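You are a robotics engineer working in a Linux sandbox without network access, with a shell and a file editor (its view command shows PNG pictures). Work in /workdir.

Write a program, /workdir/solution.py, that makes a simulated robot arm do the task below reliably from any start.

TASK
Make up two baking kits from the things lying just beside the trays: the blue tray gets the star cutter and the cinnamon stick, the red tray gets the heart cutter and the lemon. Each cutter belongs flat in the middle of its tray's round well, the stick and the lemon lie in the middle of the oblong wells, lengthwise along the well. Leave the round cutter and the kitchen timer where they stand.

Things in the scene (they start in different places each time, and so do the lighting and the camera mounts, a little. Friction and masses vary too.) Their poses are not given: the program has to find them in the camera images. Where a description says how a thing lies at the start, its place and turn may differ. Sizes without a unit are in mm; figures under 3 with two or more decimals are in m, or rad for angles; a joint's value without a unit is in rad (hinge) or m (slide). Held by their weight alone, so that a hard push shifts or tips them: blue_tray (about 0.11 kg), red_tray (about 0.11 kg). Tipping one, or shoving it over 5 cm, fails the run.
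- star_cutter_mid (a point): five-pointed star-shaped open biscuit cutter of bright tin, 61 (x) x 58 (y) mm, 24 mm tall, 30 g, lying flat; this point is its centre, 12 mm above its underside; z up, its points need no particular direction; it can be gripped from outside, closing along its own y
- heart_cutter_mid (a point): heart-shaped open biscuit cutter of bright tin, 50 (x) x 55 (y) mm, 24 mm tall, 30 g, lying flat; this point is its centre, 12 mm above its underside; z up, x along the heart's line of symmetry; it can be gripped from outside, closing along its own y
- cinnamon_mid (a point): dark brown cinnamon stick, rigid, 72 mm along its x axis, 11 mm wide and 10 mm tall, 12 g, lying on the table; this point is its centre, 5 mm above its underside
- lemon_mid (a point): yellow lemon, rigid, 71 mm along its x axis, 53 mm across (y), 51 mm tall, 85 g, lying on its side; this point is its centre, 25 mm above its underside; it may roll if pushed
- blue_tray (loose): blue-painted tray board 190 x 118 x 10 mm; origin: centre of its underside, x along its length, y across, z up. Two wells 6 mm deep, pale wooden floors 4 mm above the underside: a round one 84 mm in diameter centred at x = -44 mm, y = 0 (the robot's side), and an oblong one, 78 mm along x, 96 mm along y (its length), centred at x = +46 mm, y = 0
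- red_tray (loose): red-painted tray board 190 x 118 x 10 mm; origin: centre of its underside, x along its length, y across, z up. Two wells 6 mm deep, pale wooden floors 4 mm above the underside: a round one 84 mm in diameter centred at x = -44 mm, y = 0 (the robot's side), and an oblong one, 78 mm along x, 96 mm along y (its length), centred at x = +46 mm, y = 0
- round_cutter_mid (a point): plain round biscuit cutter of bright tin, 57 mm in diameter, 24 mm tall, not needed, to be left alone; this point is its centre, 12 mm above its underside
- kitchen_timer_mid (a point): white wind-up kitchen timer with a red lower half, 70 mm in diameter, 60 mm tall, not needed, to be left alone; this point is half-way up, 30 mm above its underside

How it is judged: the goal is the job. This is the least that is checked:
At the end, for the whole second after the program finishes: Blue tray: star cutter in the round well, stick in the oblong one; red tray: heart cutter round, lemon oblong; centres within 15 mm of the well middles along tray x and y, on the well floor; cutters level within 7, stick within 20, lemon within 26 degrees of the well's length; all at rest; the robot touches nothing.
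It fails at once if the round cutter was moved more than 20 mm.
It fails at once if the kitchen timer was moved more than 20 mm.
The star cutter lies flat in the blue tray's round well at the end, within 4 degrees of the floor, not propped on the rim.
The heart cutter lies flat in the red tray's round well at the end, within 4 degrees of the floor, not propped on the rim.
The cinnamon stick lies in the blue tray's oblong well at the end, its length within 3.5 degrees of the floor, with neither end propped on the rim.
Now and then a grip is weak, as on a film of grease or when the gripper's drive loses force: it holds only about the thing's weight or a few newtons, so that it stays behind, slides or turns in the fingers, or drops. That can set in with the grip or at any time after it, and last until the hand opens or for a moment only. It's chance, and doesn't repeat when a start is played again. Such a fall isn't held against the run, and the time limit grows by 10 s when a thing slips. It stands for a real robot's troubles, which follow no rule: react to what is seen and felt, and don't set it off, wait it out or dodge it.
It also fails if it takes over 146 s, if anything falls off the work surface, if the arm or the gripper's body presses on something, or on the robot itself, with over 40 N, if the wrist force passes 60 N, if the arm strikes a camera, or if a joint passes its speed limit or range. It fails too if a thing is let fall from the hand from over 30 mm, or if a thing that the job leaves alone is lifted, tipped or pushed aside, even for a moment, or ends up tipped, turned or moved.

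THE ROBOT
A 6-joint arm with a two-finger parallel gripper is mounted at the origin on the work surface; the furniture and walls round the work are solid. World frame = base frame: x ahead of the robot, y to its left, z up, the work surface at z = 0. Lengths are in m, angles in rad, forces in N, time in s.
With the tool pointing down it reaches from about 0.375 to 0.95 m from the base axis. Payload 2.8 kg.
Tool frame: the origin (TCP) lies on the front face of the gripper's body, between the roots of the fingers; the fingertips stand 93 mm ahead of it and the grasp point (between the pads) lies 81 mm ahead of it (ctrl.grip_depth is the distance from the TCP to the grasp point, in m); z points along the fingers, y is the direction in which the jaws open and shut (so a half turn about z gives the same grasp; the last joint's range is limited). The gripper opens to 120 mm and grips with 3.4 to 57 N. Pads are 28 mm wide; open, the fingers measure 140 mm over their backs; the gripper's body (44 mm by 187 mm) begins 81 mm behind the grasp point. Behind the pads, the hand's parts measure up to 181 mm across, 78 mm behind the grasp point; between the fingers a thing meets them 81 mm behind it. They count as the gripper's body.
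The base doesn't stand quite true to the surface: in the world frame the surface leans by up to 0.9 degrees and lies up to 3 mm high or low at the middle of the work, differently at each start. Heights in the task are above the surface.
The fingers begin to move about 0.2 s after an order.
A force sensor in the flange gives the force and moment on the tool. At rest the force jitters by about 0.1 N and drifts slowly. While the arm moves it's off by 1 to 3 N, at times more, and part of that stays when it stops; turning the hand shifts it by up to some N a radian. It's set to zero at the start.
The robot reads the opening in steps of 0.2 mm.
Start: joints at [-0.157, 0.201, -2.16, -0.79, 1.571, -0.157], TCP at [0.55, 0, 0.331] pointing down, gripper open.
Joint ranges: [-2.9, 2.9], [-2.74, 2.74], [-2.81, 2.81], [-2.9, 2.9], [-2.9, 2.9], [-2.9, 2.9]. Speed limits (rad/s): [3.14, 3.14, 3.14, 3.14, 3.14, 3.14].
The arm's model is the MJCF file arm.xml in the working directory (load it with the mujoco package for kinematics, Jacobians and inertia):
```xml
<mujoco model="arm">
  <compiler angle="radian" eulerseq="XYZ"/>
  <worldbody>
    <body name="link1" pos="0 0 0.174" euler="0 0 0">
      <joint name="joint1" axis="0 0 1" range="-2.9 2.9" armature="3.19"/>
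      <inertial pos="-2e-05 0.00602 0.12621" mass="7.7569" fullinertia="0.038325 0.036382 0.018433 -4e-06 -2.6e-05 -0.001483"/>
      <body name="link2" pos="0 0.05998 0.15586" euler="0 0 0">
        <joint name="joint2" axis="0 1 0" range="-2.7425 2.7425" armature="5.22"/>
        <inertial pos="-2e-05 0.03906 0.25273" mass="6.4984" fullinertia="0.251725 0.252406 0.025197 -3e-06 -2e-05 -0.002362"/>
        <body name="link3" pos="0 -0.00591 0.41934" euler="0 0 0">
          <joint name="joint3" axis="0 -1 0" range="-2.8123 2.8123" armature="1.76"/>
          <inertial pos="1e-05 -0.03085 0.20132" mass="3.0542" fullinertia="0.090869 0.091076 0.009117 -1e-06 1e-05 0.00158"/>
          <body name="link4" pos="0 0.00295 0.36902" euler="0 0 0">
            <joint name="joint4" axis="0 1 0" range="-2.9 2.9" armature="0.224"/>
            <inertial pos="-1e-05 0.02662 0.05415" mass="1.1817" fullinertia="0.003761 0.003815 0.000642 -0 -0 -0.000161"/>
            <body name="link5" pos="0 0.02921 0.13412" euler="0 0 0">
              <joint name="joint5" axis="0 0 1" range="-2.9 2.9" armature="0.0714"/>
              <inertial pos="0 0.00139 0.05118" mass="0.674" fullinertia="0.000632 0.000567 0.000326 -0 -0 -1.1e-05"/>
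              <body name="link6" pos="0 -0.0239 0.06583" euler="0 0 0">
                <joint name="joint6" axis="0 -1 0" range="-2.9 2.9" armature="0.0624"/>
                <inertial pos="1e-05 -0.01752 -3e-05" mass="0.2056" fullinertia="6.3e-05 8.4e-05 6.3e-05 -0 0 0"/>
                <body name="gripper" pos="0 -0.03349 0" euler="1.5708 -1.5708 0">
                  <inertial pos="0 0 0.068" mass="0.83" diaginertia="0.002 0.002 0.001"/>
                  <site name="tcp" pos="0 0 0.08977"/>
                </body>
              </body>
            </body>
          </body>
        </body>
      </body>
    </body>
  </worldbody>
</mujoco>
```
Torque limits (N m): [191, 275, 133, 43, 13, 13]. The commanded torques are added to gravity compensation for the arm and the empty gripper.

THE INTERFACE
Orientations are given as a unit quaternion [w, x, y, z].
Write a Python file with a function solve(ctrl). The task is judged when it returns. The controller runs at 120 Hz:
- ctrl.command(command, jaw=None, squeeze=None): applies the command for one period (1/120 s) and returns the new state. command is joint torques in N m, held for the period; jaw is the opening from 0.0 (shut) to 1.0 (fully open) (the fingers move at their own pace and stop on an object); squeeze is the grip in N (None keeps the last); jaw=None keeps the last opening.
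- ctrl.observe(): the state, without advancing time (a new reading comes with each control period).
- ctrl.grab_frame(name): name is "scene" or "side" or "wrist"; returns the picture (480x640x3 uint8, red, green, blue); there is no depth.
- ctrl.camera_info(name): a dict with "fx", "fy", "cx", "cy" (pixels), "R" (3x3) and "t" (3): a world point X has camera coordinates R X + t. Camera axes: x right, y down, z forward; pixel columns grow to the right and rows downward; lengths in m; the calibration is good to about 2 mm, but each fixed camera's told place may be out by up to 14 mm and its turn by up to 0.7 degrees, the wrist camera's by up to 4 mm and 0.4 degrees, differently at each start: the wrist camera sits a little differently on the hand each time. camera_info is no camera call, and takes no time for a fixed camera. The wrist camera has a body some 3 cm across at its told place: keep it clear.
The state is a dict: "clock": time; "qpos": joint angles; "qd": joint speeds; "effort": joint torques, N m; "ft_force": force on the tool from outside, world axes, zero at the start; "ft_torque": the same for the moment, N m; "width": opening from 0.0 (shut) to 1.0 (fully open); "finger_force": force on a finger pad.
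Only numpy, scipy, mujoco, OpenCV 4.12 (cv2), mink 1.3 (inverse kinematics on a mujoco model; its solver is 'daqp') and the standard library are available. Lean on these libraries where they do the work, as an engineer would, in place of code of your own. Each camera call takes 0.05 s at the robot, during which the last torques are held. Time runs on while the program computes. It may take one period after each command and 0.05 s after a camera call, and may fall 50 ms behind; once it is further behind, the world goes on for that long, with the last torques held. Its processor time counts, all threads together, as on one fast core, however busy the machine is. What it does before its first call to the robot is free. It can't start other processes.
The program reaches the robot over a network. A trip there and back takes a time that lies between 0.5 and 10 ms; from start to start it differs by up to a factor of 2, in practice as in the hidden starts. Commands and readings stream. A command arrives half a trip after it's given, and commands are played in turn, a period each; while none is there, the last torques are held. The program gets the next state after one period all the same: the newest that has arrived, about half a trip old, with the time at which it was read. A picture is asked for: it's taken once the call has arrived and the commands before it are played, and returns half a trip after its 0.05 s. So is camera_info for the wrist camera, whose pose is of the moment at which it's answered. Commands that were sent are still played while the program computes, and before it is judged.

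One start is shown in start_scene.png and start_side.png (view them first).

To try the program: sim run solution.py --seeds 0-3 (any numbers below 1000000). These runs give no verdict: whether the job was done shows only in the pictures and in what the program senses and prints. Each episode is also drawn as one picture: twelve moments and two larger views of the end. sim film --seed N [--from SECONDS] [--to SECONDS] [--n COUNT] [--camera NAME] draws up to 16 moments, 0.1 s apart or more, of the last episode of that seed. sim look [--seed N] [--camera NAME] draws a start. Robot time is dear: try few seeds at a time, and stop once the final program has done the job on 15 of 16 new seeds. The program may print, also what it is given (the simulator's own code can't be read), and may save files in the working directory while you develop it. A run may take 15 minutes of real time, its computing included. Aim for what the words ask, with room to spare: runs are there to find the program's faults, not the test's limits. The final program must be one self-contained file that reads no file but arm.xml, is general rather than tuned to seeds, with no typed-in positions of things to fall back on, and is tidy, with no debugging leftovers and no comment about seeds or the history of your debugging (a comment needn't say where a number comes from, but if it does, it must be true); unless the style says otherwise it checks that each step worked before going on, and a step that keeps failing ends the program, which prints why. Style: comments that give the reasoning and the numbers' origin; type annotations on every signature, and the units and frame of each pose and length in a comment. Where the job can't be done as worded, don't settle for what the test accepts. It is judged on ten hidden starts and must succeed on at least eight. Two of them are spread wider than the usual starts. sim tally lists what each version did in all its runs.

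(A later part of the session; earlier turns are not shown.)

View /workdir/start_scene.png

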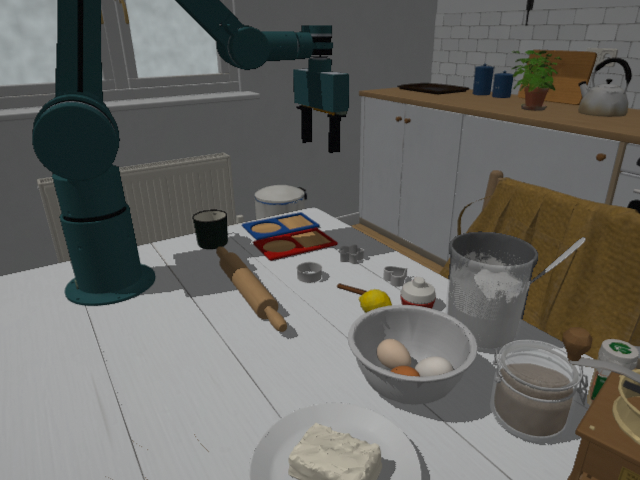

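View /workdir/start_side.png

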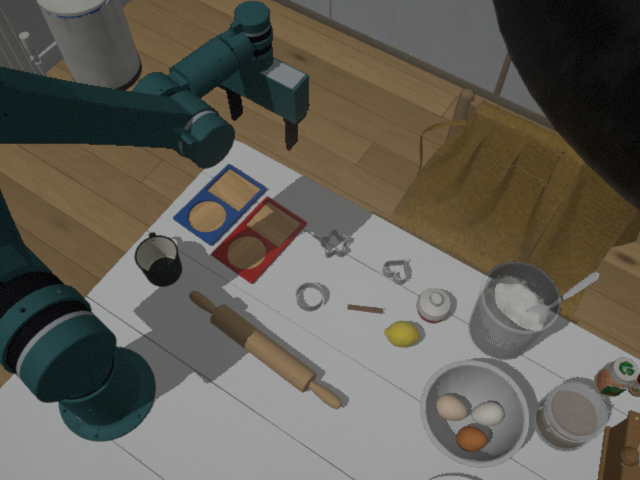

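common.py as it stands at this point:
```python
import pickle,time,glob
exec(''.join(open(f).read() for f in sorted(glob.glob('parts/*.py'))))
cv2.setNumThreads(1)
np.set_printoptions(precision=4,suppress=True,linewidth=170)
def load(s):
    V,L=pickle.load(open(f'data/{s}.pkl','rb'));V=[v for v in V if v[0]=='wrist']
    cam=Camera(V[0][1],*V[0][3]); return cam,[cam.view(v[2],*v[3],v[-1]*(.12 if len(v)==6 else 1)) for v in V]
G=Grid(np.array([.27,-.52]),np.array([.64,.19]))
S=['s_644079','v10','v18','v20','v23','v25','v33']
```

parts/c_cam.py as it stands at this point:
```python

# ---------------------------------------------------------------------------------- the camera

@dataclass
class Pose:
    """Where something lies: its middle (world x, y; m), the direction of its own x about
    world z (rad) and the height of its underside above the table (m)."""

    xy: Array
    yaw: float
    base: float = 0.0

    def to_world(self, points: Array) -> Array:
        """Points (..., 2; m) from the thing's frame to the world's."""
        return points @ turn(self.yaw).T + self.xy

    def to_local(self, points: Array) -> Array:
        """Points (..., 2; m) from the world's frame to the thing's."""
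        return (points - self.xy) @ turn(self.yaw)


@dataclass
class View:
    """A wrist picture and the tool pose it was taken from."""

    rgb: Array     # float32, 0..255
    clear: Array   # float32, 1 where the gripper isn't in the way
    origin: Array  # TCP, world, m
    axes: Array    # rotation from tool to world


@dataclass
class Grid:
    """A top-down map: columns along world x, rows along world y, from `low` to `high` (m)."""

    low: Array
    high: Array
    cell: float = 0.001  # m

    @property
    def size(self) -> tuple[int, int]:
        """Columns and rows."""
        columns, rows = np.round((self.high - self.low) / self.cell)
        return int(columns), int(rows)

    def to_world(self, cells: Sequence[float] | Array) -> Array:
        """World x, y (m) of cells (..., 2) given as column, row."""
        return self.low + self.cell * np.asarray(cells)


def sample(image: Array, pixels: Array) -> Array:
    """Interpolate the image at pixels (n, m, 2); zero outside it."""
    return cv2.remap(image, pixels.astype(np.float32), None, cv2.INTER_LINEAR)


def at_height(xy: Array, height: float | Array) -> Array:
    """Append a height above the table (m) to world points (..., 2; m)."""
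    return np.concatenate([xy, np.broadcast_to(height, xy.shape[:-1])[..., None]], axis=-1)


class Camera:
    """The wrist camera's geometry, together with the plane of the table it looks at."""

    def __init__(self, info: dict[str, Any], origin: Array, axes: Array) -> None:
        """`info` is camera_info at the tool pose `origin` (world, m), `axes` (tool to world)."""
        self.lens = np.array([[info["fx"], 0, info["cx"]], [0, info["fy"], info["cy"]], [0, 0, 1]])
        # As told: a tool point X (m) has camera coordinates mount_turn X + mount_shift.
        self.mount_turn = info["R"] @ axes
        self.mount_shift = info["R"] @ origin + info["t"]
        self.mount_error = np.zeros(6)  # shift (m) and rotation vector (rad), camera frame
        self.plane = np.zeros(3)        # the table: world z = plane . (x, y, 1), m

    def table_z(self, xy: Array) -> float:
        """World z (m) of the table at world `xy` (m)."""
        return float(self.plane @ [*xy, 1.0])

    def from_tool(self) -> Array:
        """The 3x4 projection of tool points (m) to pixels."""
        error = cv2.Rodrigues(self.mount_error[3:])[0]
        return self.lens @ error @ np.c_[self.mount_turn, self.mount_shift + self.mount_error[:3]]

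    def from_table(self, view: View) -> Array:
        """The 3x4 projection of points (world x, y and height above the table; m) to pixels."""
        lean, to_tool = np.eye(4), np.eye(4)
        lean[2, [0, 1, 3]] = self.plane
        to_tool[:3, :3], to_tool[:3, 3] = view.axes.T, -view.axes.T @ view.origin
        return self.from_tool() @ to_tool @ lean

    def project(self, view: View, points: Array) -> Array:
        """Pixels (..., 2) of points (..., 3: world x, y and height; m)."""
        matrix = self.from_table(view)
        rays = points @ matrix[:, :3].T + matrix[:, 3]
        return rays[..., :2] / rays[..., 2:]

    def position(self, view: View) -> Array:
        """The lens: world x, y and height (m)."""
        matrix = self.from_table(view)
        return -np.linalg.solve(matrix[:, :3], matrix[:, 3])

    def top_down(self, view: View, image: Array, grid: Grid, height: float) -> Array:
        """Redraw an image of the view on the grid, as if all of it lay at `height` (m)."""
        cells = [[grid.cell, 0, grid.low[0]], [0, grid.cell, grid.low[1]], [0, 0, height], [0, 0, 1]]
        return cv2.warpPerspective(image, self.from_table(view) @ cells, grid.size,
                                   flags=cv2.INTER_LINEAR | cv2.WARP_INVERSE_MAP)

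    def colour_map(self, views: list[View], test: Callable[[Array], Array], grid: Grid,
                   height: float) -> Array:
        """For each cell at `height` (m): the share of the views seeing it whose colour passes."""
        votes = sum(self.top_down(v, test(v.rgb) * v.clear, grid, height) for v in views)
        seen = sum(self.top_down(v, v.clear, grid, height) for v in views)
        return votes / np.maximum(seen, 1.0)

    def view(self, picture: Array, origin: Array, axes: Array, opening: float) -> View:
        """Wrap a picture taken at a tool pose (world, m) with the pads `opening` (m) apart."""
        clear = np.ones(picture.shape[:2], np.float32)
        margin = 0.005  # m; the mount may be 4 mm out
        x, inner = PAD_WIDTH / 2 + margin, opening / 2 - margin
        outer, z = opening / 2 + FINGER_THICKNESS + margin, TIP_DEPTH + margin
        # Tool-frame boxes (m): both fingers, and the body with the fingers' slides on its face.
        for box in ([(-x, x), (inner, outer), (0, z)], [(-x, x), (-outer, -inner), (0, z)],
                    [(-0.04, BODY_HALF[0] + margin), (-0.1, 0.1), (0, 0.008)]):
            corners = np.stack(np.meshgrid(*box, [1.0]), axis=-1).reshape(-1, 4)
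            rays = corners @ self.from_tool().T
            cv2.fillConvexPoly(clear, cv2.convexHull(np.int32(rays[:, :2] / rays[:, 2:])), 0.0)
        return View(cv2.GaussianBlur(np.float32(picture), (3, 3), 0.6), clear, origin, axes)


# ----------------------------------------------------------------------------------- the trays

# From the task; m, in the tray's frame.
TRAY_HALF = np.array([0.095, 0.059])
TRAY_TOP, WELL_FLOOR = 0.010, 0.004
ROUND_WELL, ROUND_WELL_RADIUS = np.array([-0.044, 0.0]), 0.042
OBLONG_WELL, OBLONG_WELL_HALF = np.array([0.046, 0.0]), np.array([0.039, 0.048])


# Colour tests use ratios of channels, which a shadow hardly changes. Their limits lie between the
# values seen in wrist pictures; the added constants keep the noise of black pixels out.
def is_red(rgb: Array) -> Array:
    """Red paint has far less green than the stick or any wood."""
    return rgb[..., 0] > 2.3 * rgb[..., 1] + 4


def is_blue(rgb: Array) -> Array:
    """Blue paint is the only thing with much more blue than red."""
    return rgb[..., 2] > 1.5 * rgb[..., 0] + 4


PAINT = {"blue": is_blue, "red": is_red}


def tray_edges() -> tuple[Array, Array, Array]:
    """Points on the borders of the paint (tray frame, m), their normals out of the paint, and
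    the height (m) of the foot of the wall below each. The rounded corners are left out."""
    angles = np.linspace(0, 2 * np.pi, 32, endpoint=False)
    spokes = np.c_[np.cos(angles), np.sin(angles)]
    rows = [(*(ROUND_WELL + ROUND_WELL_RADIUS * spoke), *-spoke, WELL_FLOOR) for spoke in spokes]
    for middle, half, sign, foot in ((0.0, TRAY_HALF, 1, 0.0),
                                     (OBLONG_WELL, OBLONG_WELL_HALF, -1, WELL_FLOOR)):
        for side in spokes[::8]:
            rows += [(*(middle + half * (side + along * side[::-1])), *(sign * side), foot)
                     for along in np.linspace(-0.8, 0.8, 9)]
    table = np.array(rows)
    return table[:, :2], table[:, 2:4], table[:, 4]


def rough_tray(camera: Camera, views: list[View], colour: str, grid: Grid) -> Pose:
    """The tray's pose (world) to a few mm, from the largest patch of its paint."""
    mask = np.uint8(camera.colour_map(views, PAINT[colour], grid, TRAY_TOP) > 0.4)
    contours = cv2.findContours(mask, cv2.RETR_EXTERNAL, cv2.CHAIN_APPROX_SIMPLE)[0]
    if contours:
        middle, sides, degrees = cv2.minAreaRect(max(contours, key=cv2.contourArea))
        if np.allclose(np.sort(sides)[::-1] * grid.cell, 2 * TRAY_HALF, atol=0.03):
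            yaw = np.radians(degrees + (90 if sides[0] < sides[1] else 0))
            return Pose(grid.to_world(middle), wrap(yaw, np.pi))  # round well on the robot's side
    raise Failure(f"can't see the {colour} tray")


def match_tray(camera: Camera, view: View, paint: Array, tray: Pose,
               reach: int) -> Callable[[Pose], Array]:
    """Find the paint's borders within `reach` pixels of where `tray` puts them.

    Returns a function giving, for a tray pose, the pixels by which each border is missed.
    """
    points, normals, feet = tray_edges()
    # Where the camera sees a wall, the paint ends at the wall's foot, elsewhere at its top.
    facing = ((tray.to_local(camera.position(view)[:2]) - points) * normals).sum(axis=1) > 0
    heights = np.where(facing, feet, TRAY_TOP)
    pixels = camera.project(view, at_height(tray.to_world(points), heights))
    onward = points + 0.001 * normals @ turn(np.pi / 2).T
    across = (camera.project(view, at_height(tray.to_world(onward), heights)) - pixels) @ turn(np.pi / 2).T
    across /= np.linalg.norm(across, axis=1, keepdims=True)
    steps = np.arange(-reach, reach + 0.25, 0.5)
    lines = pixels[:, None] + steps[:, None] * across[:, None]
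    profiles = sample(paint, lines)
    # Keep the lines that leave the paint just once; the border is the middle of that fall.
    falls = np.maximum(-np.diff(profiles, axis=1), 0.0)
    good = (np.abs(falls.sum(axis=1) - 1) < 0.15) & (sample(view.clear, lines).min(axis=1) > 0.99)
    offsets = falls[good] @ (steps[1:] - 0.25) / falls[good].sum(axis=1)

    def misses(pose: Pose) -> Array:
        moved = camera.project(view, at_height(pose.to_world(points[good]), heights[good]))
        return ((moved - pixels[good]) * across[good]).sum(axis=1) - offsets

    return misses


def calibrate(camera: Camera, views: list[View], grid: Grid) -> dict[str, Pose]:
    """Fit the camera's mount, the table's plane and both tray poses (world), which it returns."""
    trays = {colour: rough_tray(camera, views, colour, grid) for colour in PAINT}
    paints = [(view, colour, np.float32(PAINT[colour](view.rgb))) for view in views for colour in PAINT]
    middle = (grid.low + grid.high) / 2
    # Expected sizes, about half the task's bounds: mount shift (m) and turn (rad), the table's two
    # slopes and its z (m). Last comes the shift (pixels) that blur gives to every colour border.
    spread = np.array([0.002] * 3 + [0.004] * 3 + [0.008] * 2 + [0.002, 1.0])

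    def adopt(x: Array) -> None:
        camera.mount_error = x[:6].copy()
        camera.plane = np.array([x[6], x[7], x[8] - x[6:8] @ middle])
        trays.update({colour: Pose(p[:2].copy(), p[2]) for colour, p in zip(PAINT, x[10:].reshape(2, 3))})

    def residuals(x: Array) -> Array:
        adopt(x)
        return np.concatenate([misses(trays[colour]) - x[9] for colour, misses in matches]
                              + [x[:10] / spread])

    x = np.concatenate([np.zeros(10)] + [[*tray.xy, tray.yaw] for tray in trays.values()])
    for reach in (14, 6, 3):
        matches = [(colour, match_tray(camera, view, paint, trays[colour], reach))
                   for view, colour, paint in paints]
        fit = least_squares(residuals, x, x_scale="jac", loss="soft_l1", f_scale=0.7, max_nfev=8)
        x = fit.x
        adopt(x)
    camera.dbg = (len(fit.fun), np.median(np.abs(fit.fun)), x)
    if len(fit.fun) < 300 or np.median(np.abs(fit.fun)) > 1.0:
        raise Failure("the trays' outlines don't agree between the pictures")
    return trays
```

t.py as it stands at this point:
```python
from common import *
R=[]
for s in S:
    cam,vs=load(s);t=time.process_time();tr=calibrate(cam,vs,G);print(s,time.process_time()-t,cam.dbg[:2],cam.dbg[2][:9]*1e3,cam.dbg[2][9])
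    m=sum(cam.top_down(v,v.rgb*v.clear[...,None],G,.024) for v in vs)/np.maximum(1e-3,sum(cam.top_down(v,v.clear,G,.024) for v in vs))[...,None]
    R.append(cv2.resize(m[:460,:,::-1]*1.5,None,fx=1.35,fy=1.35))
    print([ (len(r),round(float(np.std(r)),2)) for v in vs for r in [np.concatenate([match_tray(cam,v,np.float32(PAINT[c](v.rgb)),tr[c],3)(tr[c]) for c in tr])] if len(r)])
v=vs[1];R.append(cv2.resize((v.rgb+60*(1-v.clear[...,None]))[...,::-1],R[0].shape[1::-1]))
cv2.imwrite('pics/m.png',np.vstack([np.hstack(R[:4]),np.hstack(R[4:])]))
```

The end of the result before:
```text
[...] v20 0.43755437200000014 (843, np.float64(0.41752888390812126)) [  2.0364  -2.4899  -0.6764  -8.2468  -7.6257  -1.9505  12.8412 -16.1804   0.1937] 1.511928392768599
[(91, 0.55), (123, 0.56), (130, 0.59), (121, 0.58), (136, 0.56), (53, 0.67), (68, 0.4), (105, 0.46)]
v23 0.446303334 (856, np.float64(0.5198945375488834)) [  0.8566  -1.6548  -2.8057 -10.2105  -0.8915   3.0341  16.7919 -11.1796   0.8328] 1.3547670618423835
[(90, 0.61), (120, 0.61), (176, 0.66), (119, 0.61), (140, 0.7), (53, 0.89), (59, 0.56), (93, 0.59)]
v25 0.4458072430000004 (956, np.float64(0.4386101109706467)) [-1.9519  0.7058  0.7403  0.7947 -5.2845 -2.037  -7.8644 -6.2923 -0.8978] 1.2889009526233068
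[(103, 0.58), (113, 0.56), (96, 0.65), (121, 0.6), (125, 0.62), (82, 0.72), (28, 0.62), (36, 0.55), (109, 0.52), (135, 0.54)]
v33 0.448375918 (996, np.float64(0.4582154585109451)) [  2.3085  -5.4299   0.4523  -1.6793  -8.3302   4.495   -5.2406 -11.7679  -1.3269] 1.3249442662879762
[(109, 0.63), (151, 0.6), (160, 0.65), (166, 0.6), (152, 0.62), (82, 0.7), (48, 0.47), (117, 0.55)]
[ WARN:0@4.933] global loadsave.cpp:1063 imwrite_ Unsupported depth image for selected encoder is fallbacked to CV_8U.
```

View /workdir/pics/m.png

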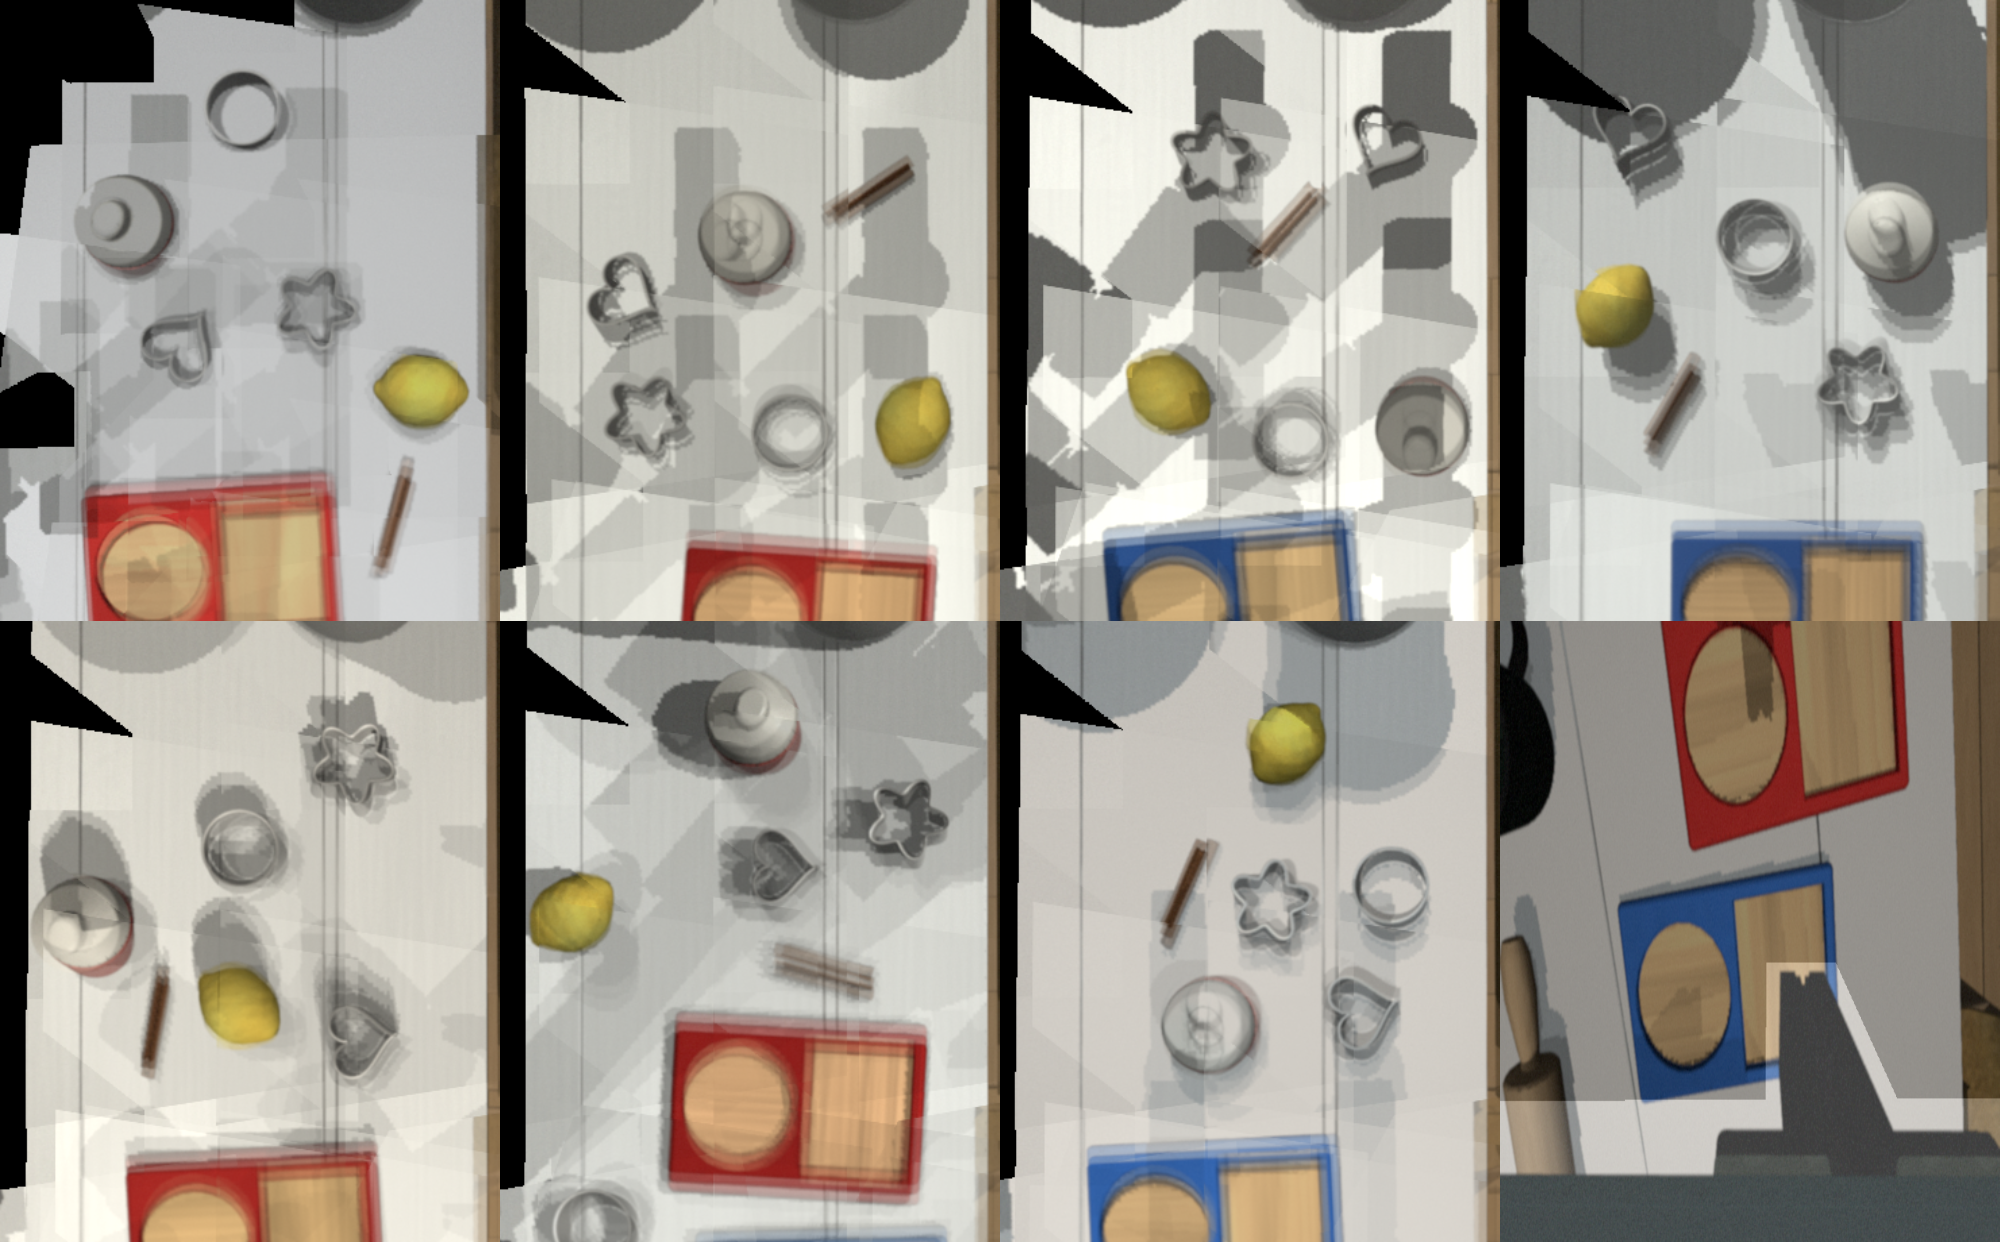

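```bash
cd /workdir; cat > t.py <<'E'
from common import *
def obs(cam,v,c,tray,mode):
    points,normals,feet=tray_edges()
    facing=((tray.to_local(cam.position(v)[:2])-points)*normals).sum(1)>0
    h=np.where(facing,feet,TRAY_TOP)
    px=cam.project(v,at_height(tray.to_world(points),h))
    ac=(cam.project(v,at_height(tray.to_world(points+.001*normals@turn(np.pi/2).T),h))-px)@turn(np.pi/2).T;ac/=np.linalg.norm(ac,axis=1,keepdims=True)
    st=np.arange(-5,5.1,.5);L=px[:,None]+st[:,None]*ac[:,None]
    pr=sample(np.float32(PAINT[c](v.rgb)),L);good=(pr[:,0]>.9)&(pr[:,-1]<.1)&(sample(v.clear,L).min(1)>.99)
    if mode: 
        g=np.diff(sample(v.rgb[...,1 if c=='red' else 0].copy(),L),axis=1); f=np.maximum(g-.5*g.max(1,keepdims=True),0)
    else: f=np.maximum(-np.diff(pr,axis=1),0)
    off=f@(st[1:]-.25)/(f.sum(1)+1e-9)
    return points[good],h[good],(px+off[:,None]*ac)[good],ac[good],(facing*1+2*(feet>0))[good]
for mode,lens in((0,0),(1,0),(1,1)):
  print(mode,lens)
  for s in S:
    cam,vs=load(s);tr=calibrate(cam,vs,G);x0=np.r_[cam.dbg[2],np.zeros(8)]
    O=[(v,i,obs(cam,v,c,tr[c],mode)) for v in vs for i,c in enumerate(tr)]
    def res(x):
        cam.mount_error=x[:6];cam.plane=np.array([x[6],x[7],x[8]-x[6:8]@[.455,-.165]]);r=[]
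        for v,i,(p,h,m,ac,k) in O:
            u=cam.project(v,at_height(Pose(x[10+3*i:12+3*i],x[12+3*i]).to_world(p),h))
            n=(u-cam.lens[:2,2])/500
            u=u+lens*500*n*(x[16]+x[17]*(n*n).sum(1,keepdims=True))
            r.append(((u-m)*ac).sum(1)-x[20+k])
        return np.concatenate(r+[x[:10]/np.array([0.002]*3+[0.004]*3+[0.008]*2+[0.002,1.]),x[16:20]/.1])
    f=least_squares(res,x0,x_scale='jac',loss='soft_l1',f_scale=.5);print(s,np.median(abs(f.fun)).round(3),(f.x[:9]*1e3).round(1),f.x[16:18],f.x[20:].round(2),cam.lens[[0,0,1],[0,2,2]])
E
OMP_NUM_THREADS=1 python3 t.py
```

```text
0 0
s_644079 0.461 [-1.2 -2.8  0.2 -4.5  2.  -2.6 -4.6 -2.7 -0.6] [-0. -0.] [2.77 2.57 1.71 1.21] [501.7694 318.1271 242.9027]
v10 0.406 [ -2.3  -0.3   1.2  -4.4  -3.3  -1.9 -11.6   8.4  -1.2] [-0.  0.] [2.64 2.89 1.29 0.91] [501.7694 318.1271 242.9027]
v18 0.417 [ 1.   1.2 -0.9 -2.3 -2.1  3.7 11.6 -0.1  2.8] [0. 0.] [2.97 2.89 1.68 1.01] [501.7694 318.1271 242.9027]
v20 0.393 [  1.2  -1.8  -0.9  -6.1  -5.3  -1.5   6.8 -13.8   0.6] [0. 0.] [2.86 3.07 1.35 1.29] [501.7694 318.1271 242.9027]
v23 0.365 [ 0.1 -0.4 -2.5 -6.1  1.2  3.6  4.8 -5.6  1.5] [ 0. -0.] [2.7  3.09 1.24 0.89] [501.7694 318.1271 242.9027]
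v25 0.341 [ -2.5   0.4   1.1   0.2  -3.5  -1.9 -10.   -1.9  -0.9] [ 0. -0.] [2.33 1.82 0.92 1.28] [501.7694 318.1271 242.9027]
v33 0.339 [  0.8  -4.6   0.5   0.8  -4.4   5.4 -11.9  -4.3  -0.7] [-0. -0.] [2.64 2.69 1.44 0.7 ] [501.7694 318.1271 242.9027]
1 0
s_644079 0.336 [-0.7 -2.4  0.6 -3.2  0.6 -2.8 -6.5 -2.9 -0.8] [-0.  0.] [1.54 1.17 0.53 0.05] [501.7694 318.1271 242.9027]
v10 0.358 [ -1.9  -0.    1.2  -3.9  -4.5  -2.1 -11.4   6.5  -1.4] [ 0. -0.] [1.52 1.57 0.43 0.08] [501.7694 318.1271 242.9027]
v18 0.36 [ 0.8  1.4 -0.8 -1.6 -1.6  4.1 11.3  1.2  2.3] [ 0. -0.] [1.81 0.98 0.7  0.09] [501.7694 318.1271 242.9027]
v20 0.472 [  2.   -1.5  -0.8  -5.2  -7.6  -1.7   9.6 -13.    0.5] [-0.  0.] [ 1.23  1.23  0.03 -0.56] [501.7694 318.1271 242.9027]
v23 0.347 [ 0.1 -1.  -2.9 -8.2  1.2  3.7  8.8 -7.4  1.2] [ 0. -0.] [1.57 2.05 0.43 0.01] [501.7694 318.1271 242.9027]
v25 0.287 [ -2.3   0.3   1.1  -0.   -4.1  -2.  -10.4  -2.8  -0.9] [-0. -0.] [ 1.43  0.75 -0.06  0.23] [501.7694 318.1271 242.9027]
v33 0.329 [ 1.1 -4.2  0.6  2.2 -5.3  5.2 -9.9 -4.2 -0.9] [-0. -0.] [ 1.79  1.76  0.58 -0.22] [501.7694 318.1271 242.9027]
1 1
s_644079 0.34 [-0.7 -2.3  1.  -3.1  0.5 -2.8 -6.6 -2.9 -1.2] [0.0021 0.0006] [1.53 1.19 0.51 0.05] [501.7694 318.1271 242.9027]
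v10 0.351 [ -2.3   0.5   5.9  -2.4  -3.5  -2.2 -11.2   6.8  -2.2] [0.0144 0.0057] [1.42 1.67 0.32 0.15] [501.7694 318.1271 242.9027]
v18 0.359 [ 0.7  2.3  0.4 -0.6 -1.4  4.  11.3  1.2 -0.1] [0.0099 0.003 ] [1.74 1.02 0.64 0.13] [501.7694 318.1271 242.9027]
v20 0.485 [  2.6  -0.2   0.   -2.1  -9.   -1.7  10.4 -13.5  -0.1] [ 0.0074 -0.0102] [ 1.34  0.98  0.15 -0.67] [501.7694 318.1271 242.9027]
v23 0.348 [ 0.  -0.1  0.2 -6.2  1.4  3.6  8.9 -7.1 -0.2] [0.0131 0.0007] [1.53 2.08 0.41 0.02] [501.7694 318.1271 242.9027]
v25 0.287 [ -2.2   0.8   1.1   1.4  -4.4  -2.  -10.7  -3.   -0.7] [ 0.0014 -0.0068] [ 1.54  0.73 -0.04  0.13] [501.7694 318.1271 242.9027]
v33 0.329 [ 1.1 -4.1  0.7  2.4 -5.3  5.2 -9.9 -4.3 -1.1] [ 0.0009 -0.0003] [ 1.79  1.75  0.58 -0.22] [501.7694 318.1271 242.9027]
```

```bash
cd /workdir; python3 - <<'E'
f='parts/c_cam.py';s=open(f).read()
def rep(a,b):
    global s
    assert a in s,a
    s=s.replace(a,b)
rep("reach: int) -> Callable[[Pose], Array]:","reach: int) -> Callable[[Pose, Array], Array]:")
rep("""    Returns a function giving, for a tray pose, the pixels by which each border is missed.
""","""    Returns a function giving the pixels by which each border is missed, for a tray pose (world)
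    and four biases (pixels): blur and bevels shift a border by an amount that depends on whether
    it is the board's or a well's, and on whether its wall faces the camera.
""")
rep("""
    def misses(pose: Pose) -> Array:""","""    kinds = (facing + 2 * (feet > 0))[good]

    def misses(pose: Pose, biases: Array) -> Array:""")
rep("sum(axis=1) - offsets\n","sum(axis=1) - offsets - biases[kinds]\n")
rep("Last comes the shift (pixels) that blur gives to every colour border.","Last come the borders' biases (pixels).")
rep("[0.002, 1.0])","[0.002] + [3.0] * 4)")
rep("x[10:].reshape","x[13:].reshape");rep("misses(trays[colour]) - x[9]","misses(trays[colour], x[9:13])");rep("x[:10] /","x[:13] /");rep("np.zeros(10)","np.zeros(13)");rep("(14, 6, 3)","(14, 7, 5)")
open(f,'w').write(s)
E
cat > parts/d_things.py <<'E'

# ---------------------------------------------------------------------------------- the things

@dataclass(frozen=True, eq=False)
class Thing:
    """A thing's shape: its outline seen from above (own frame, m) and how tall it is (m)."""

    name: str
    outline: Array
    tall: float
    symmetry: float  # the least turn about z (rad) after which it looks the same


# Sizes from the task. The cutters' curves follow the middle of the rim as the wrist camera shows it.
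_T = np.linspace(0, 2 * np.pi, 120, endpoint=False) + 0.01
CIRCLE = np.c_[np.cos(_T), np.sin(_T)]
STAR = Thing("star cutter", (0.0245 + 0.0067 * np.sin(5 * _T))[:, None] * CIRCLE, 0.024, 2 * np.pi / 5)
HEART = Thing("heart cutter", 0.00167 * np.c_[
    13 * np.cos(_T) - 5 * np.cos(2 * _T) - 2 * np.cos(3 * _T) - np.cos(4 * _T) + 2.5,
    16 * np.sin(_T) ** 3], 0.024, 2 * np.pi)  # lobes towards +x
ROUND = Thing("round cutter", 0.028 * CIRCLE, 0.024, 0.1)
TIMER = Thing("kitchen timer", 0.035 * CIRCLE, 0.060, 0.1)
LEMON = Thing("lemon", [0.0355, 0.0265] * CIRCLE, 0.051, np.pi)
STICK = Thing("cinnamon stick", [0.036, 0.0055] * CIRCLE / np.abs(CIRCLE).max(axis=1)[:, None], 0.010, np.pi)


def ridge_map(camera: Camera, views: list[View], grid: Grid, height: float) -> Array:
    total = np.zeros((*grid.size[::-1], 2), np.float32)
    seen = np.zeros(grid.size[::-1], np.float32)
    for view in views:
        clear = camera.top_down(view, cv2.erode(view.clear, np.ones((7, 7)), borderValue=0), grid, height)
        grey = cv2.GaussianBlur(camera.top_down(view, np.log(view.rgb @ np.float32([0.2, 0.3, 0.5]) + 10), grid, height), (0, 0), 0.0005 / grid.cell)
        scale = (0.001 / grid.cell) ** 2 / 4
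        xx, yy, xy = (cv2.Sobel(grey, -1, *order, scale=scale) for order in ((2, 0), (0, 2), (1, 1)))
        a, b = (yy - xx) / 2, -xy
        spread = np.sqrt(a * a + b * b) + 1e-9
        strength = np.tanh(np.maximum(spread - (xx + yy) / 2, 0) / 0.06) * clear / spread
        total += cv2.merge([a * strength, b * strength])
        seen += clear
    return total / (seen + 0.5)[..., None]

def rim_points(outline):
    closed = np.vstack([outline, outline[:1]])
    arc = np.r_[0, np.cumsum(np.linalg.norm(np.diff(closed, axis=0), axis=1))]
    even = np.linspace(0, arc[-1], 160, endpoint=False)
    points = np.c_[np.interp(even, arc, closed[:, 0]), np.interp(even, arc, closed[:, 1])]
    along = np.roll(points, -1, axis=0) - np.roll(points, 1, axis=0)
    return points, np.arctan2(along[:, 1], along[:, 0]) + np.pi / 2

def scan(r,grid,outline,sym):
    points,normals=rim_points(outline);half=int(0.04/grid.cell);S=[];Y=np.arange(0,sym,.125)
    for yaw in Y:
        t=np.zeros((2*half+1,2*half+1,2),np.float32);c=np.round(points@turn(yaw).T/grid.cell).astype(int)+half
        np.add.at(t,(c[:,1],c[:,0]),np.c_[np.cos(2*(normals+yaw)),np.sin(2*(normals+yaw))]/len(points))
        S.append(cv2.matchTemplate(cv2.copyMakeBorder(r,*[half]*4,cv2.BORDER_CONSTANT),t,cv2.TM_CCORR))
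    return np.max(S,0),Y[np.argmax(S,0)]
E
cat > t.py <<'E'
from common import *
R=[];TP={'s_644079':(.365,-.355),'v10':(.452,-.342),'v18':(.582,-.205),'v20':(.558,-.347),'v23':(.335,-.293),'v25':(.456,-.445),'v33':(.426,-.221)}
TS=[]
for s in S:
    cam,vs=load(s);tr=calibrate(cam,vs,G);t=time.process_time();r=ridge_map(cam,vs,G,.024);print(s,time.process_time()-t)
    im=cv2.cvtColor(cv2.resize(np.uint8(np.clip(np.linalg.norm(r,axis=2)*400,0,255)),None,fx=1.35,fy=1.35),8)
    for th in (STAR,HEART,ROUND):
        sc,y=scan(r,G,th.outline,th.symmetry);o=[]
        for k in range(2):
            _,m,_,l=cv2.minMaxLoc(sc);o.append((round(m,2),G.to_world(l),y[l[::-1]]));cv2.circle(sc,l,25,0,-1)
        print('  ',th.name,o,time.process_time()-t)
    R.append(im[:660])
    p=np.array(TP[s]);g=Grid(p-.06,p+.06);T=[]
    for h in np.arange(.02,.066,.004):
        r=ridge_map(cam,vs,g,h);T.append([scan(r,g,rad*CIRCLE,.1)[0].max() for rad in np.r_[10:15,28:37]*.001])
    TS.append(T)
print(np.r_[10:15,28:37]);print(np.c_[np.arange(20,66,4),np.mean(TS,0)*100].round())
R.append(R[0]*0)
cv2.imwrite('pics/m.png',np.vstack([np.hstack(R[:4]),np.hstack(R[4:])]))
E
OMP_NUM_THREADS=1 python3 t.py
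```

View /workdir/pics/m.png

```text
s_644079 0.083900219
   star cutter [(0.41, array([ 0.502, -0.292]), np.float64(1.0)), (0.16, array([0.301, 0.078]), np.float64(0.25))] 0.3145622240000001
   heart cutter [(0.56, array([ 0.405, -0.268]), np.float64(2.25)), (0.28, array([ 0.562, -0.232]), np.float64(0.0))] 1.3649079400000002
   round cutter [(0.52, array([ 0.449, -0.442]), np.float64(0.0)), (0.37, array([ 0.578, -0.231]), np.float64(0.0))] 1.3848686410000002
v10 0.06542055099999988
   star cutter [(0.41, array([ 0.375, -0.213]), np.float64(1.125)), (0.15, array([ 0.347, -0.313]), np.float64(0.25))] 0.25322032000000005
   heart cutter [(0.54, array([ 0.363, -0.301]), np.float64(3.625)), (0.28, array([ 0.493, -0.187]), np.float64(4.125))] 1.1195380030000002
   round cutter [(0.54, array([ 0.483, -0.201]), np.float64(0.0)), (0.23, array([ 0.574, -0.206]), np.float64(0.0))] 1.1379834309999999
v18 0.07738839999999936
   star cutter [(0.37, array([ 0.425, -0.408]), np.float64(0.75)), (0.19, array([0.293, 0.099]), np.float64(1.125))] 0.29197849
   heart cutter [(0.33, array([ 0.551, -0.416]), np.float64(5.125)), (0.29, array([ 0.496, -0.184]), np.float64(3.875))] 1.2878105569999994
   round cutter [(0.51, array([ 0.483, -0.194]), np.float64(0.0)), (0.25, array([ 0.392, -0.232]), np.float64(0.0))] 1.306663436
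v20 0.06813877499999954
   star cutter [(0.45, array([ 0.534, -0.238]), np.float64(1.25)), (0.16, array([0.482, 0.157]), np.float64(0.0))] 0.2663422390000001
   heart cutter [(0.37, array([ 0.363, -0.423]), np.float64(5.0)), (0.28, array([ 0.465, -0.331]), np.float64(4.25))] 1.2211387059999996
   round cutter [(0.69, array([ 0.458, -0.346]), np.float64(0.0)), (0.22, array([ 0.559, -0.35 ]), np.float64(0.0))] 1.240726925999999
v23 0.0633713569999994
   star cutter [(0.28, array([ 0.53 , -0.416]), np.float64(1.125)), (0.15, array([0.293, 0.099]), np.float64(1.125))] 0.26155676199999967
   heart cutter [(0.62, array([ 0.539, -0.21 ]), np.float64(3.0)), (0.28, array([ 0.431, -0.247]), np.float64(0.625))] 1.2018093679999993
   round cutter [(0.59, array([ 0.447, -0.352]), np.float64(0.0)), (0.28, array([ 0.444, -0.237]), np.float64(0.0))] 1.220690137
v25 0.07178284099999921
   star cutter [(0.37, array([ 0.572, -0.375]), np.float64(1.0)), (0.14, array([0.492, 0.157]), np.float64(0.0))] 0.2863386410000004
   heart cutter [(0.49, array([ 0.482, -0.339]), np.float64(3.125)), (0.28, array([ 0.327, -0.06 ]), np.float64(5.5))] 1.2684133400000004
   round cutter [(0.63, array([ 0.338, -0.071]), np.float64(0.0)), (0.27, array([ 0.465, -0.34 ]), np.float64(0.0))] 1.2873395690000002
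v33 0.07031548800000031
   star cutter [(0.42, array([ 0.469, -0.314]), np.float64(0.75)), (0.15, array([0.294, 0.101]), np.float64(1.125))] 0.27140039700000074
   heart cutter [(0.65, array([ 0.541, -0.233]), np.float64(2.875)), (0.3, array([ 0.551, -0.312]), np.float64(5.25))] 1.2982021569999986
   round cutter [(0.5, array([ 0.56 , -0.326]), np.float64(0.0)), (0.29, array([ 0.484, -0.433]), np.float64(0.0))] 1.3178278470000002
[10 11 12 13 14 28 29 30 31 32 33 34 35 36]
[[20. 21. 20. 19. 18. 19. 21. 23. 24. 29. 30. 29. 30. 27. 36.]
 [24. 22. 19. 20. 19. 20. 22. 23. 26. 30. 29. 30. 30. 29. 36.]
 [28. 22. 19. 20. 19. 20. 23. 23. 27. 30. 28. 29. 28. 33. 35.]
 [32. 22. 20. 20. 20. 21. 25. 26. 30. 28. 29. 29. 28. 38. 35.]
 [36. 25. 21. 22. 21. 22. 28. 34. 36. 30. 30. 27. 30. 34. 31.]
 [40. 25. 23. 25. 24. 26. 29. 41. 43. 34. 31. 26. 28. 27. 26.]
 [44. 24. 23. 23. 26. 29. 27. 36. 36. 34. 29. 25. 26. 25. 23.]
 [48. 23. 25. 25. 29. 31. 27. 33. 31. 31. 27. 28. 25. 23. 21.]
 [52. 24. 26. 25. 29. 29. 29. 29. 28. 27. 26. 30. 26. 21. 20.]
 [56. 24. 27. 25. 27. 27. 30. 25. 25. 24. 26. 28. 23. 20. 20.]
 [60. 25. 26. 25. 25. 25. 28. 24. 23. 23. 27. 25. 22. 20. 18.]
 [64. 25. 25. 24. 25. 25. 24. 24. 21. 24. 26. 22. 20. 19. 18.]]
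```

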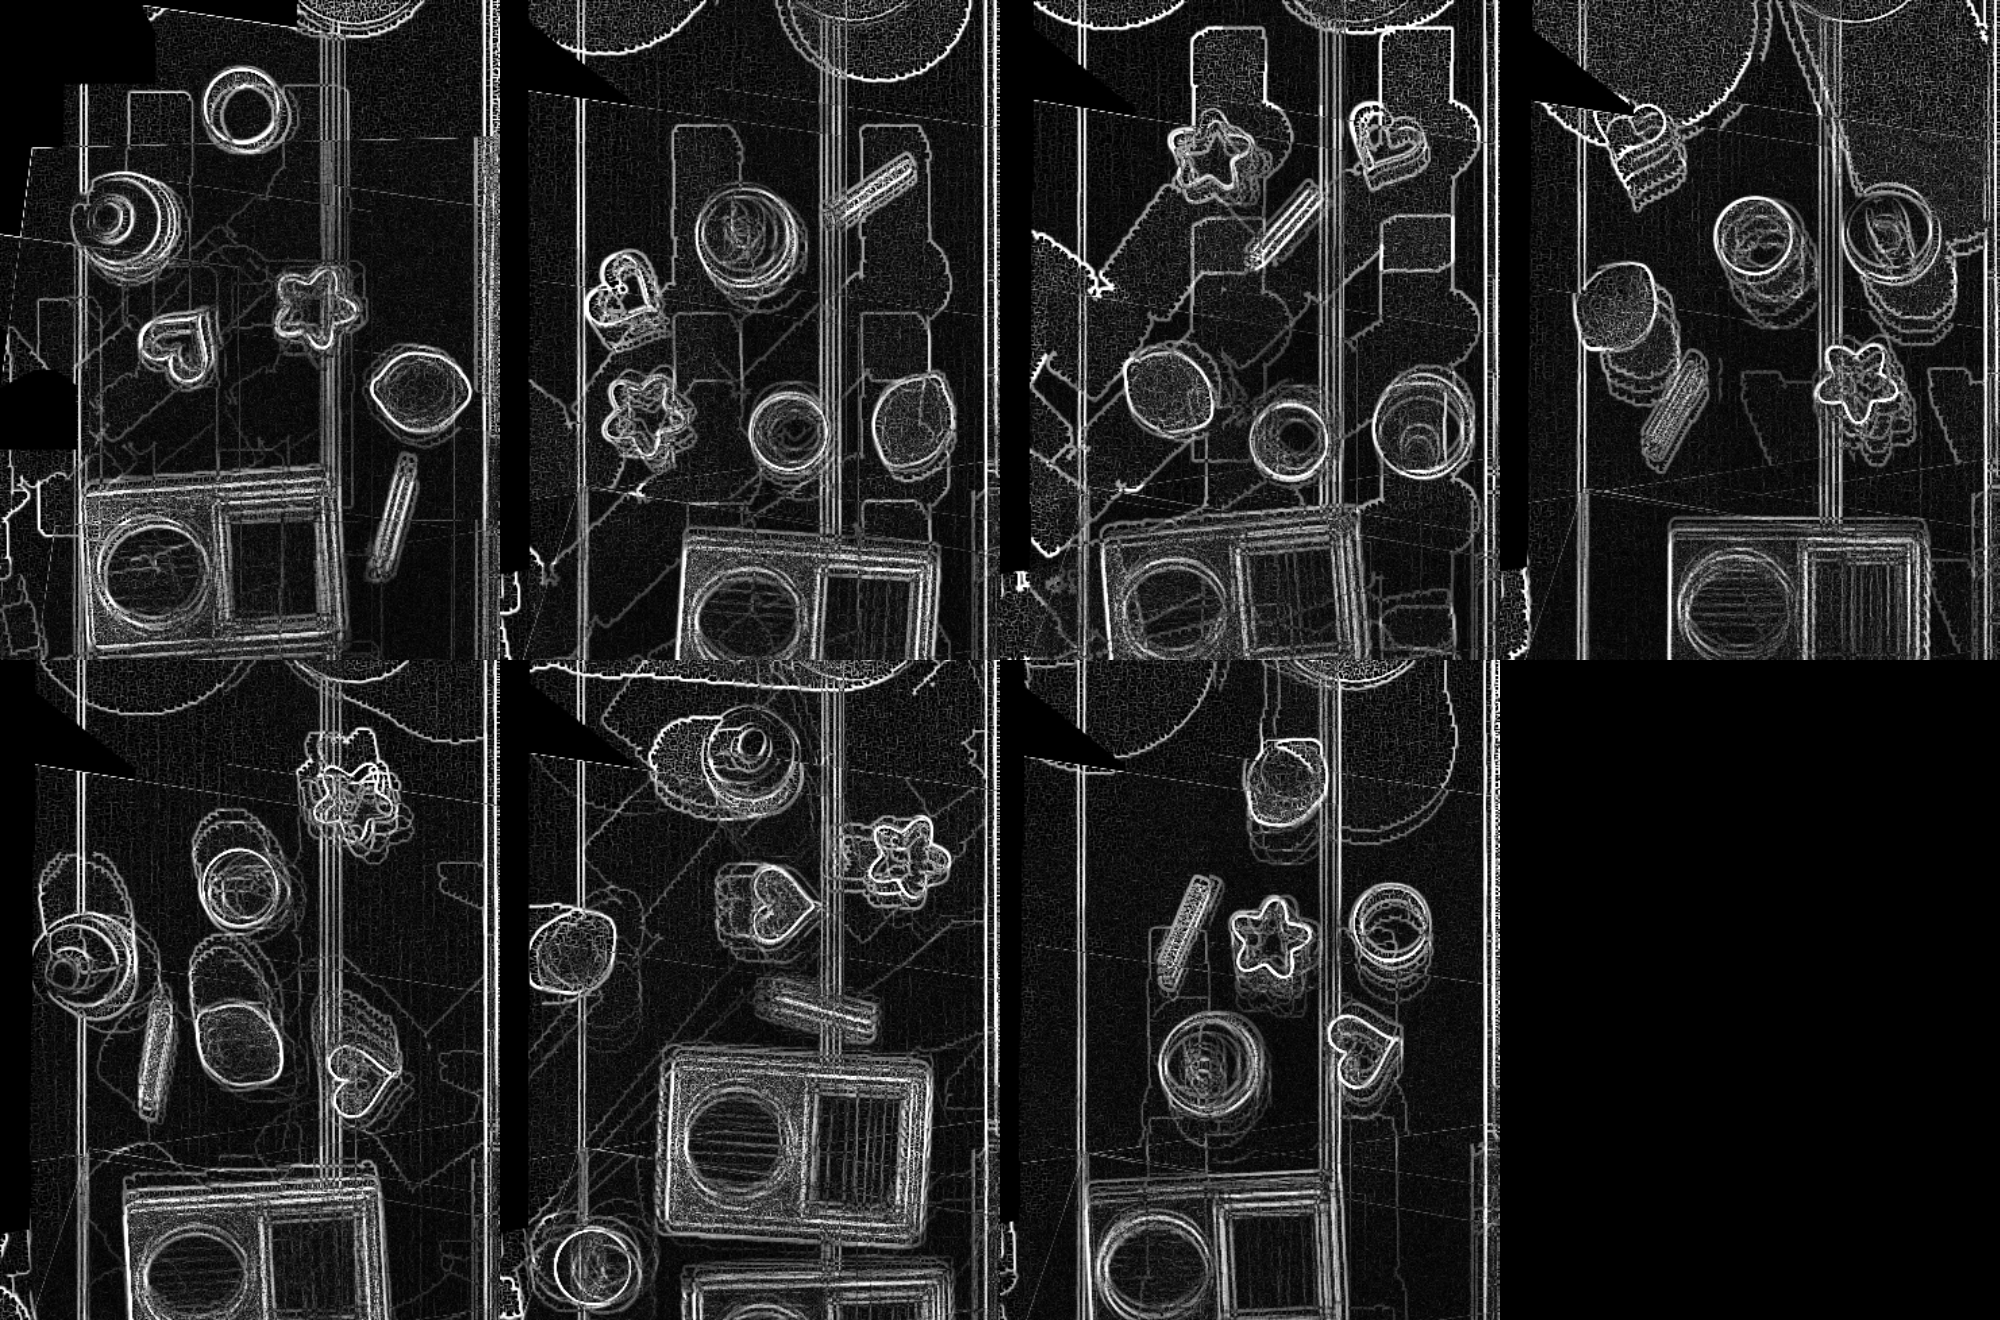

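```bash
cd /workdir; cat > t.py <<'E'
from common import *
from common import _T
def score(r,g,out,x):
    p,n=rim_points(out);v=sample(r,((Pose(x[:2]*1e-3,x[2]/30).to_world(p)-g.low)/g.cell)[None])[0];a=2*(n+x[2]/30)
    return np.mean(v[:,0]*np.cos(a)+v[:,1]*np.sin(a))
D={STAR:[],HEART:[],ROUND:[]}
for s in S:
    cam,vs=load(s);calibrate(cam,vs,G);r=ridge_map(cam,vs,G,.024)
    for th in D:
        sc,y=scan(r,G,th.outline,th.symmetry);l=cv2.minMaxLoc(sc)[3];p=G.to_world(l);g=Grid(p-.045,p+.045,.0005);B=[]
        for h in np.arange(.018,.031,.001):
            rr=ridge_map(cam,vs,g,h);x0=np.r_[p*1e3,y[l[::-1]]*30]
            f=minimize(lambda x:-score(rr,g,th.outline,x),x0,method='Nelder-Mead',options=dict(initial_simplex=np.vstack([x0,x0+np.eye(3)]),xatol=.05));B.append((-f.fun,h,f.x,rr,g))
        b=max(B,key=lambda b:b[0]);print(s,th.name,b[:3]);D[th].append(b)
R=[]
for th in D:
    U=np.stack(np.meshgrid(*[np.arange(-.04,.04,.000125)]*2),-1)
    m=np.mean([sample(np.linalg.norm(r,axis=2),(Pose(x[:2]*1e-3,x[2]/30).to_world(U)-g.low)/g.cell) for _,_,x,r,g in D[th]],0)
    im=cv2.cvtColor(np.uint8(np.clip(m*330,0,255)),8)
    for p in th.outline: cv2.circle(im,np.int32((p+.04)/.000125),2,(0,0,255),-1)
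    R.append(im)
cv2.imwrite('pics/m.png',np.hstack(R))
f=minimize(lambda c:-np.mean([score(r,g,1e-3*(c[0]+c[1]*np.sin(5*_T)+c[2]*np.cos(10*_T)+c[3]*np.sin(15*_T))[:,None]*CIRCLE,x) for _,_,x,r,g in D[STAR]]),[24.5,6.7,-.3,-.3],method='Powell');print(f.x,f.fun)
E
OMP_NUM_THREADS=1 python3 t.py
```

View /workdir/pics/m.png

```text
s_644079 star cutter (np.float64(0.4608409358960128), np.float64(0.027000000000000007), array([ 502.4694, -291.261 ,   30.706 ]))
s_644079 heart cutter (np.float64(0.6712739500392146), np.float64(0.023000000000000003), array([ 404.2687, -268.2135,   66.0036]))
s_644079 round cutter (np.float64(0.614208068483975), np.float64(0.02), array([ 448.0245, -443.2934,    2.3752]))
v10 star cutter (np.float64(0.4468755038731863), np.float64(0.026000000000000006), array([ 375.3992, -212.4002,   33.0978]))
v10 heart cutter (np.float64(0.6068631340251184), np.float64(0.024000000000000004), array([ 363.0731, -300.7431,  107.5846]))
v10 round cutter (np.float64(0.5883846579350928), np.float64(0.025000000000000005), array([ 483.2353, -201.0698,    0.2276]))
v18 star cutter (np.float64(0.44332819143784086), np.float64(0.02), array([ 423.599 , -409.7622,   21.1104]))
v18 heart cutter (np.float64(0.40490184747065844), np.float64(0.018), array([ 550.6479, -417.4247,  154.1907]))
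v18 round cutter (np.float64(0.5562796956464939), np.float64(0.025000000000000005), array([ 483.2469, -194.1781,    0.2652]))
v20 star cutter (np.float64(0.5608647713040096), np.float64(0.024000000000000004), array([ 533.7111, -238.0042,   36.3595]))
v20 heart cutter (np.float64(0.4207087138222489), np.float64(0.026000000000000006), array([ 363.1158, -422.9421,  150.399 ]))
v20 round cutter (np.float64(0.712927909939334), np.float64(0.023000000000000003), array([ 457.5099, -346.0591,    0.6884]))
v23 star cutter (np.float64(0.5191533225766654), np.float64(0.025000000000000005), array([ 530.7946, -416.2988,   35.3816]))
v23 heart cutter (np.float64(0.6638895788564592), np.float64(0.024000000000000004), array([ 539.0229, -210.1022,   89.3707]))
v23 round cutter (np.float64(0.6659000666059802), np.float64(0.026000000000000006), array([ 447.8124, -351.5499,   -0.295 ]))
v25 star cutter (np.float64(0.5292057469251041), np.float64(0.028000000000000008), array([ 572.3891, -373.8985,   31.994 ]))
v25 heart cutter (np.float64(0.6417275345217585), np.float64(0.026000000000000006), array([ 482.1259, -338.729 ,   95.1526]))
v25 round cutter (np.float64(0.6872411558899423), np.float64(0.024000000000000004), array([338.1266, -70.5805,  -0.4233]))
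v33 star cutter (np.float64(0.6985149880203129), np.float64(0.024000000000000004), array([ 469.3351, -313.3794,   24.1856]))
v33 heart cutter (np.float64(0.7198536174011598), np.float64(0.024000000000000004), array([ 540.6357, -233.1837,   86.361 ]))
v33 round cutter (np.float64(0.5517530804814605), np.float64(0.024000000000000004), array([ 559.7755, -326.483 ,    0.5972]))
[24.767   5.8941  0.072   0.0223] -0.5827661093691245
```

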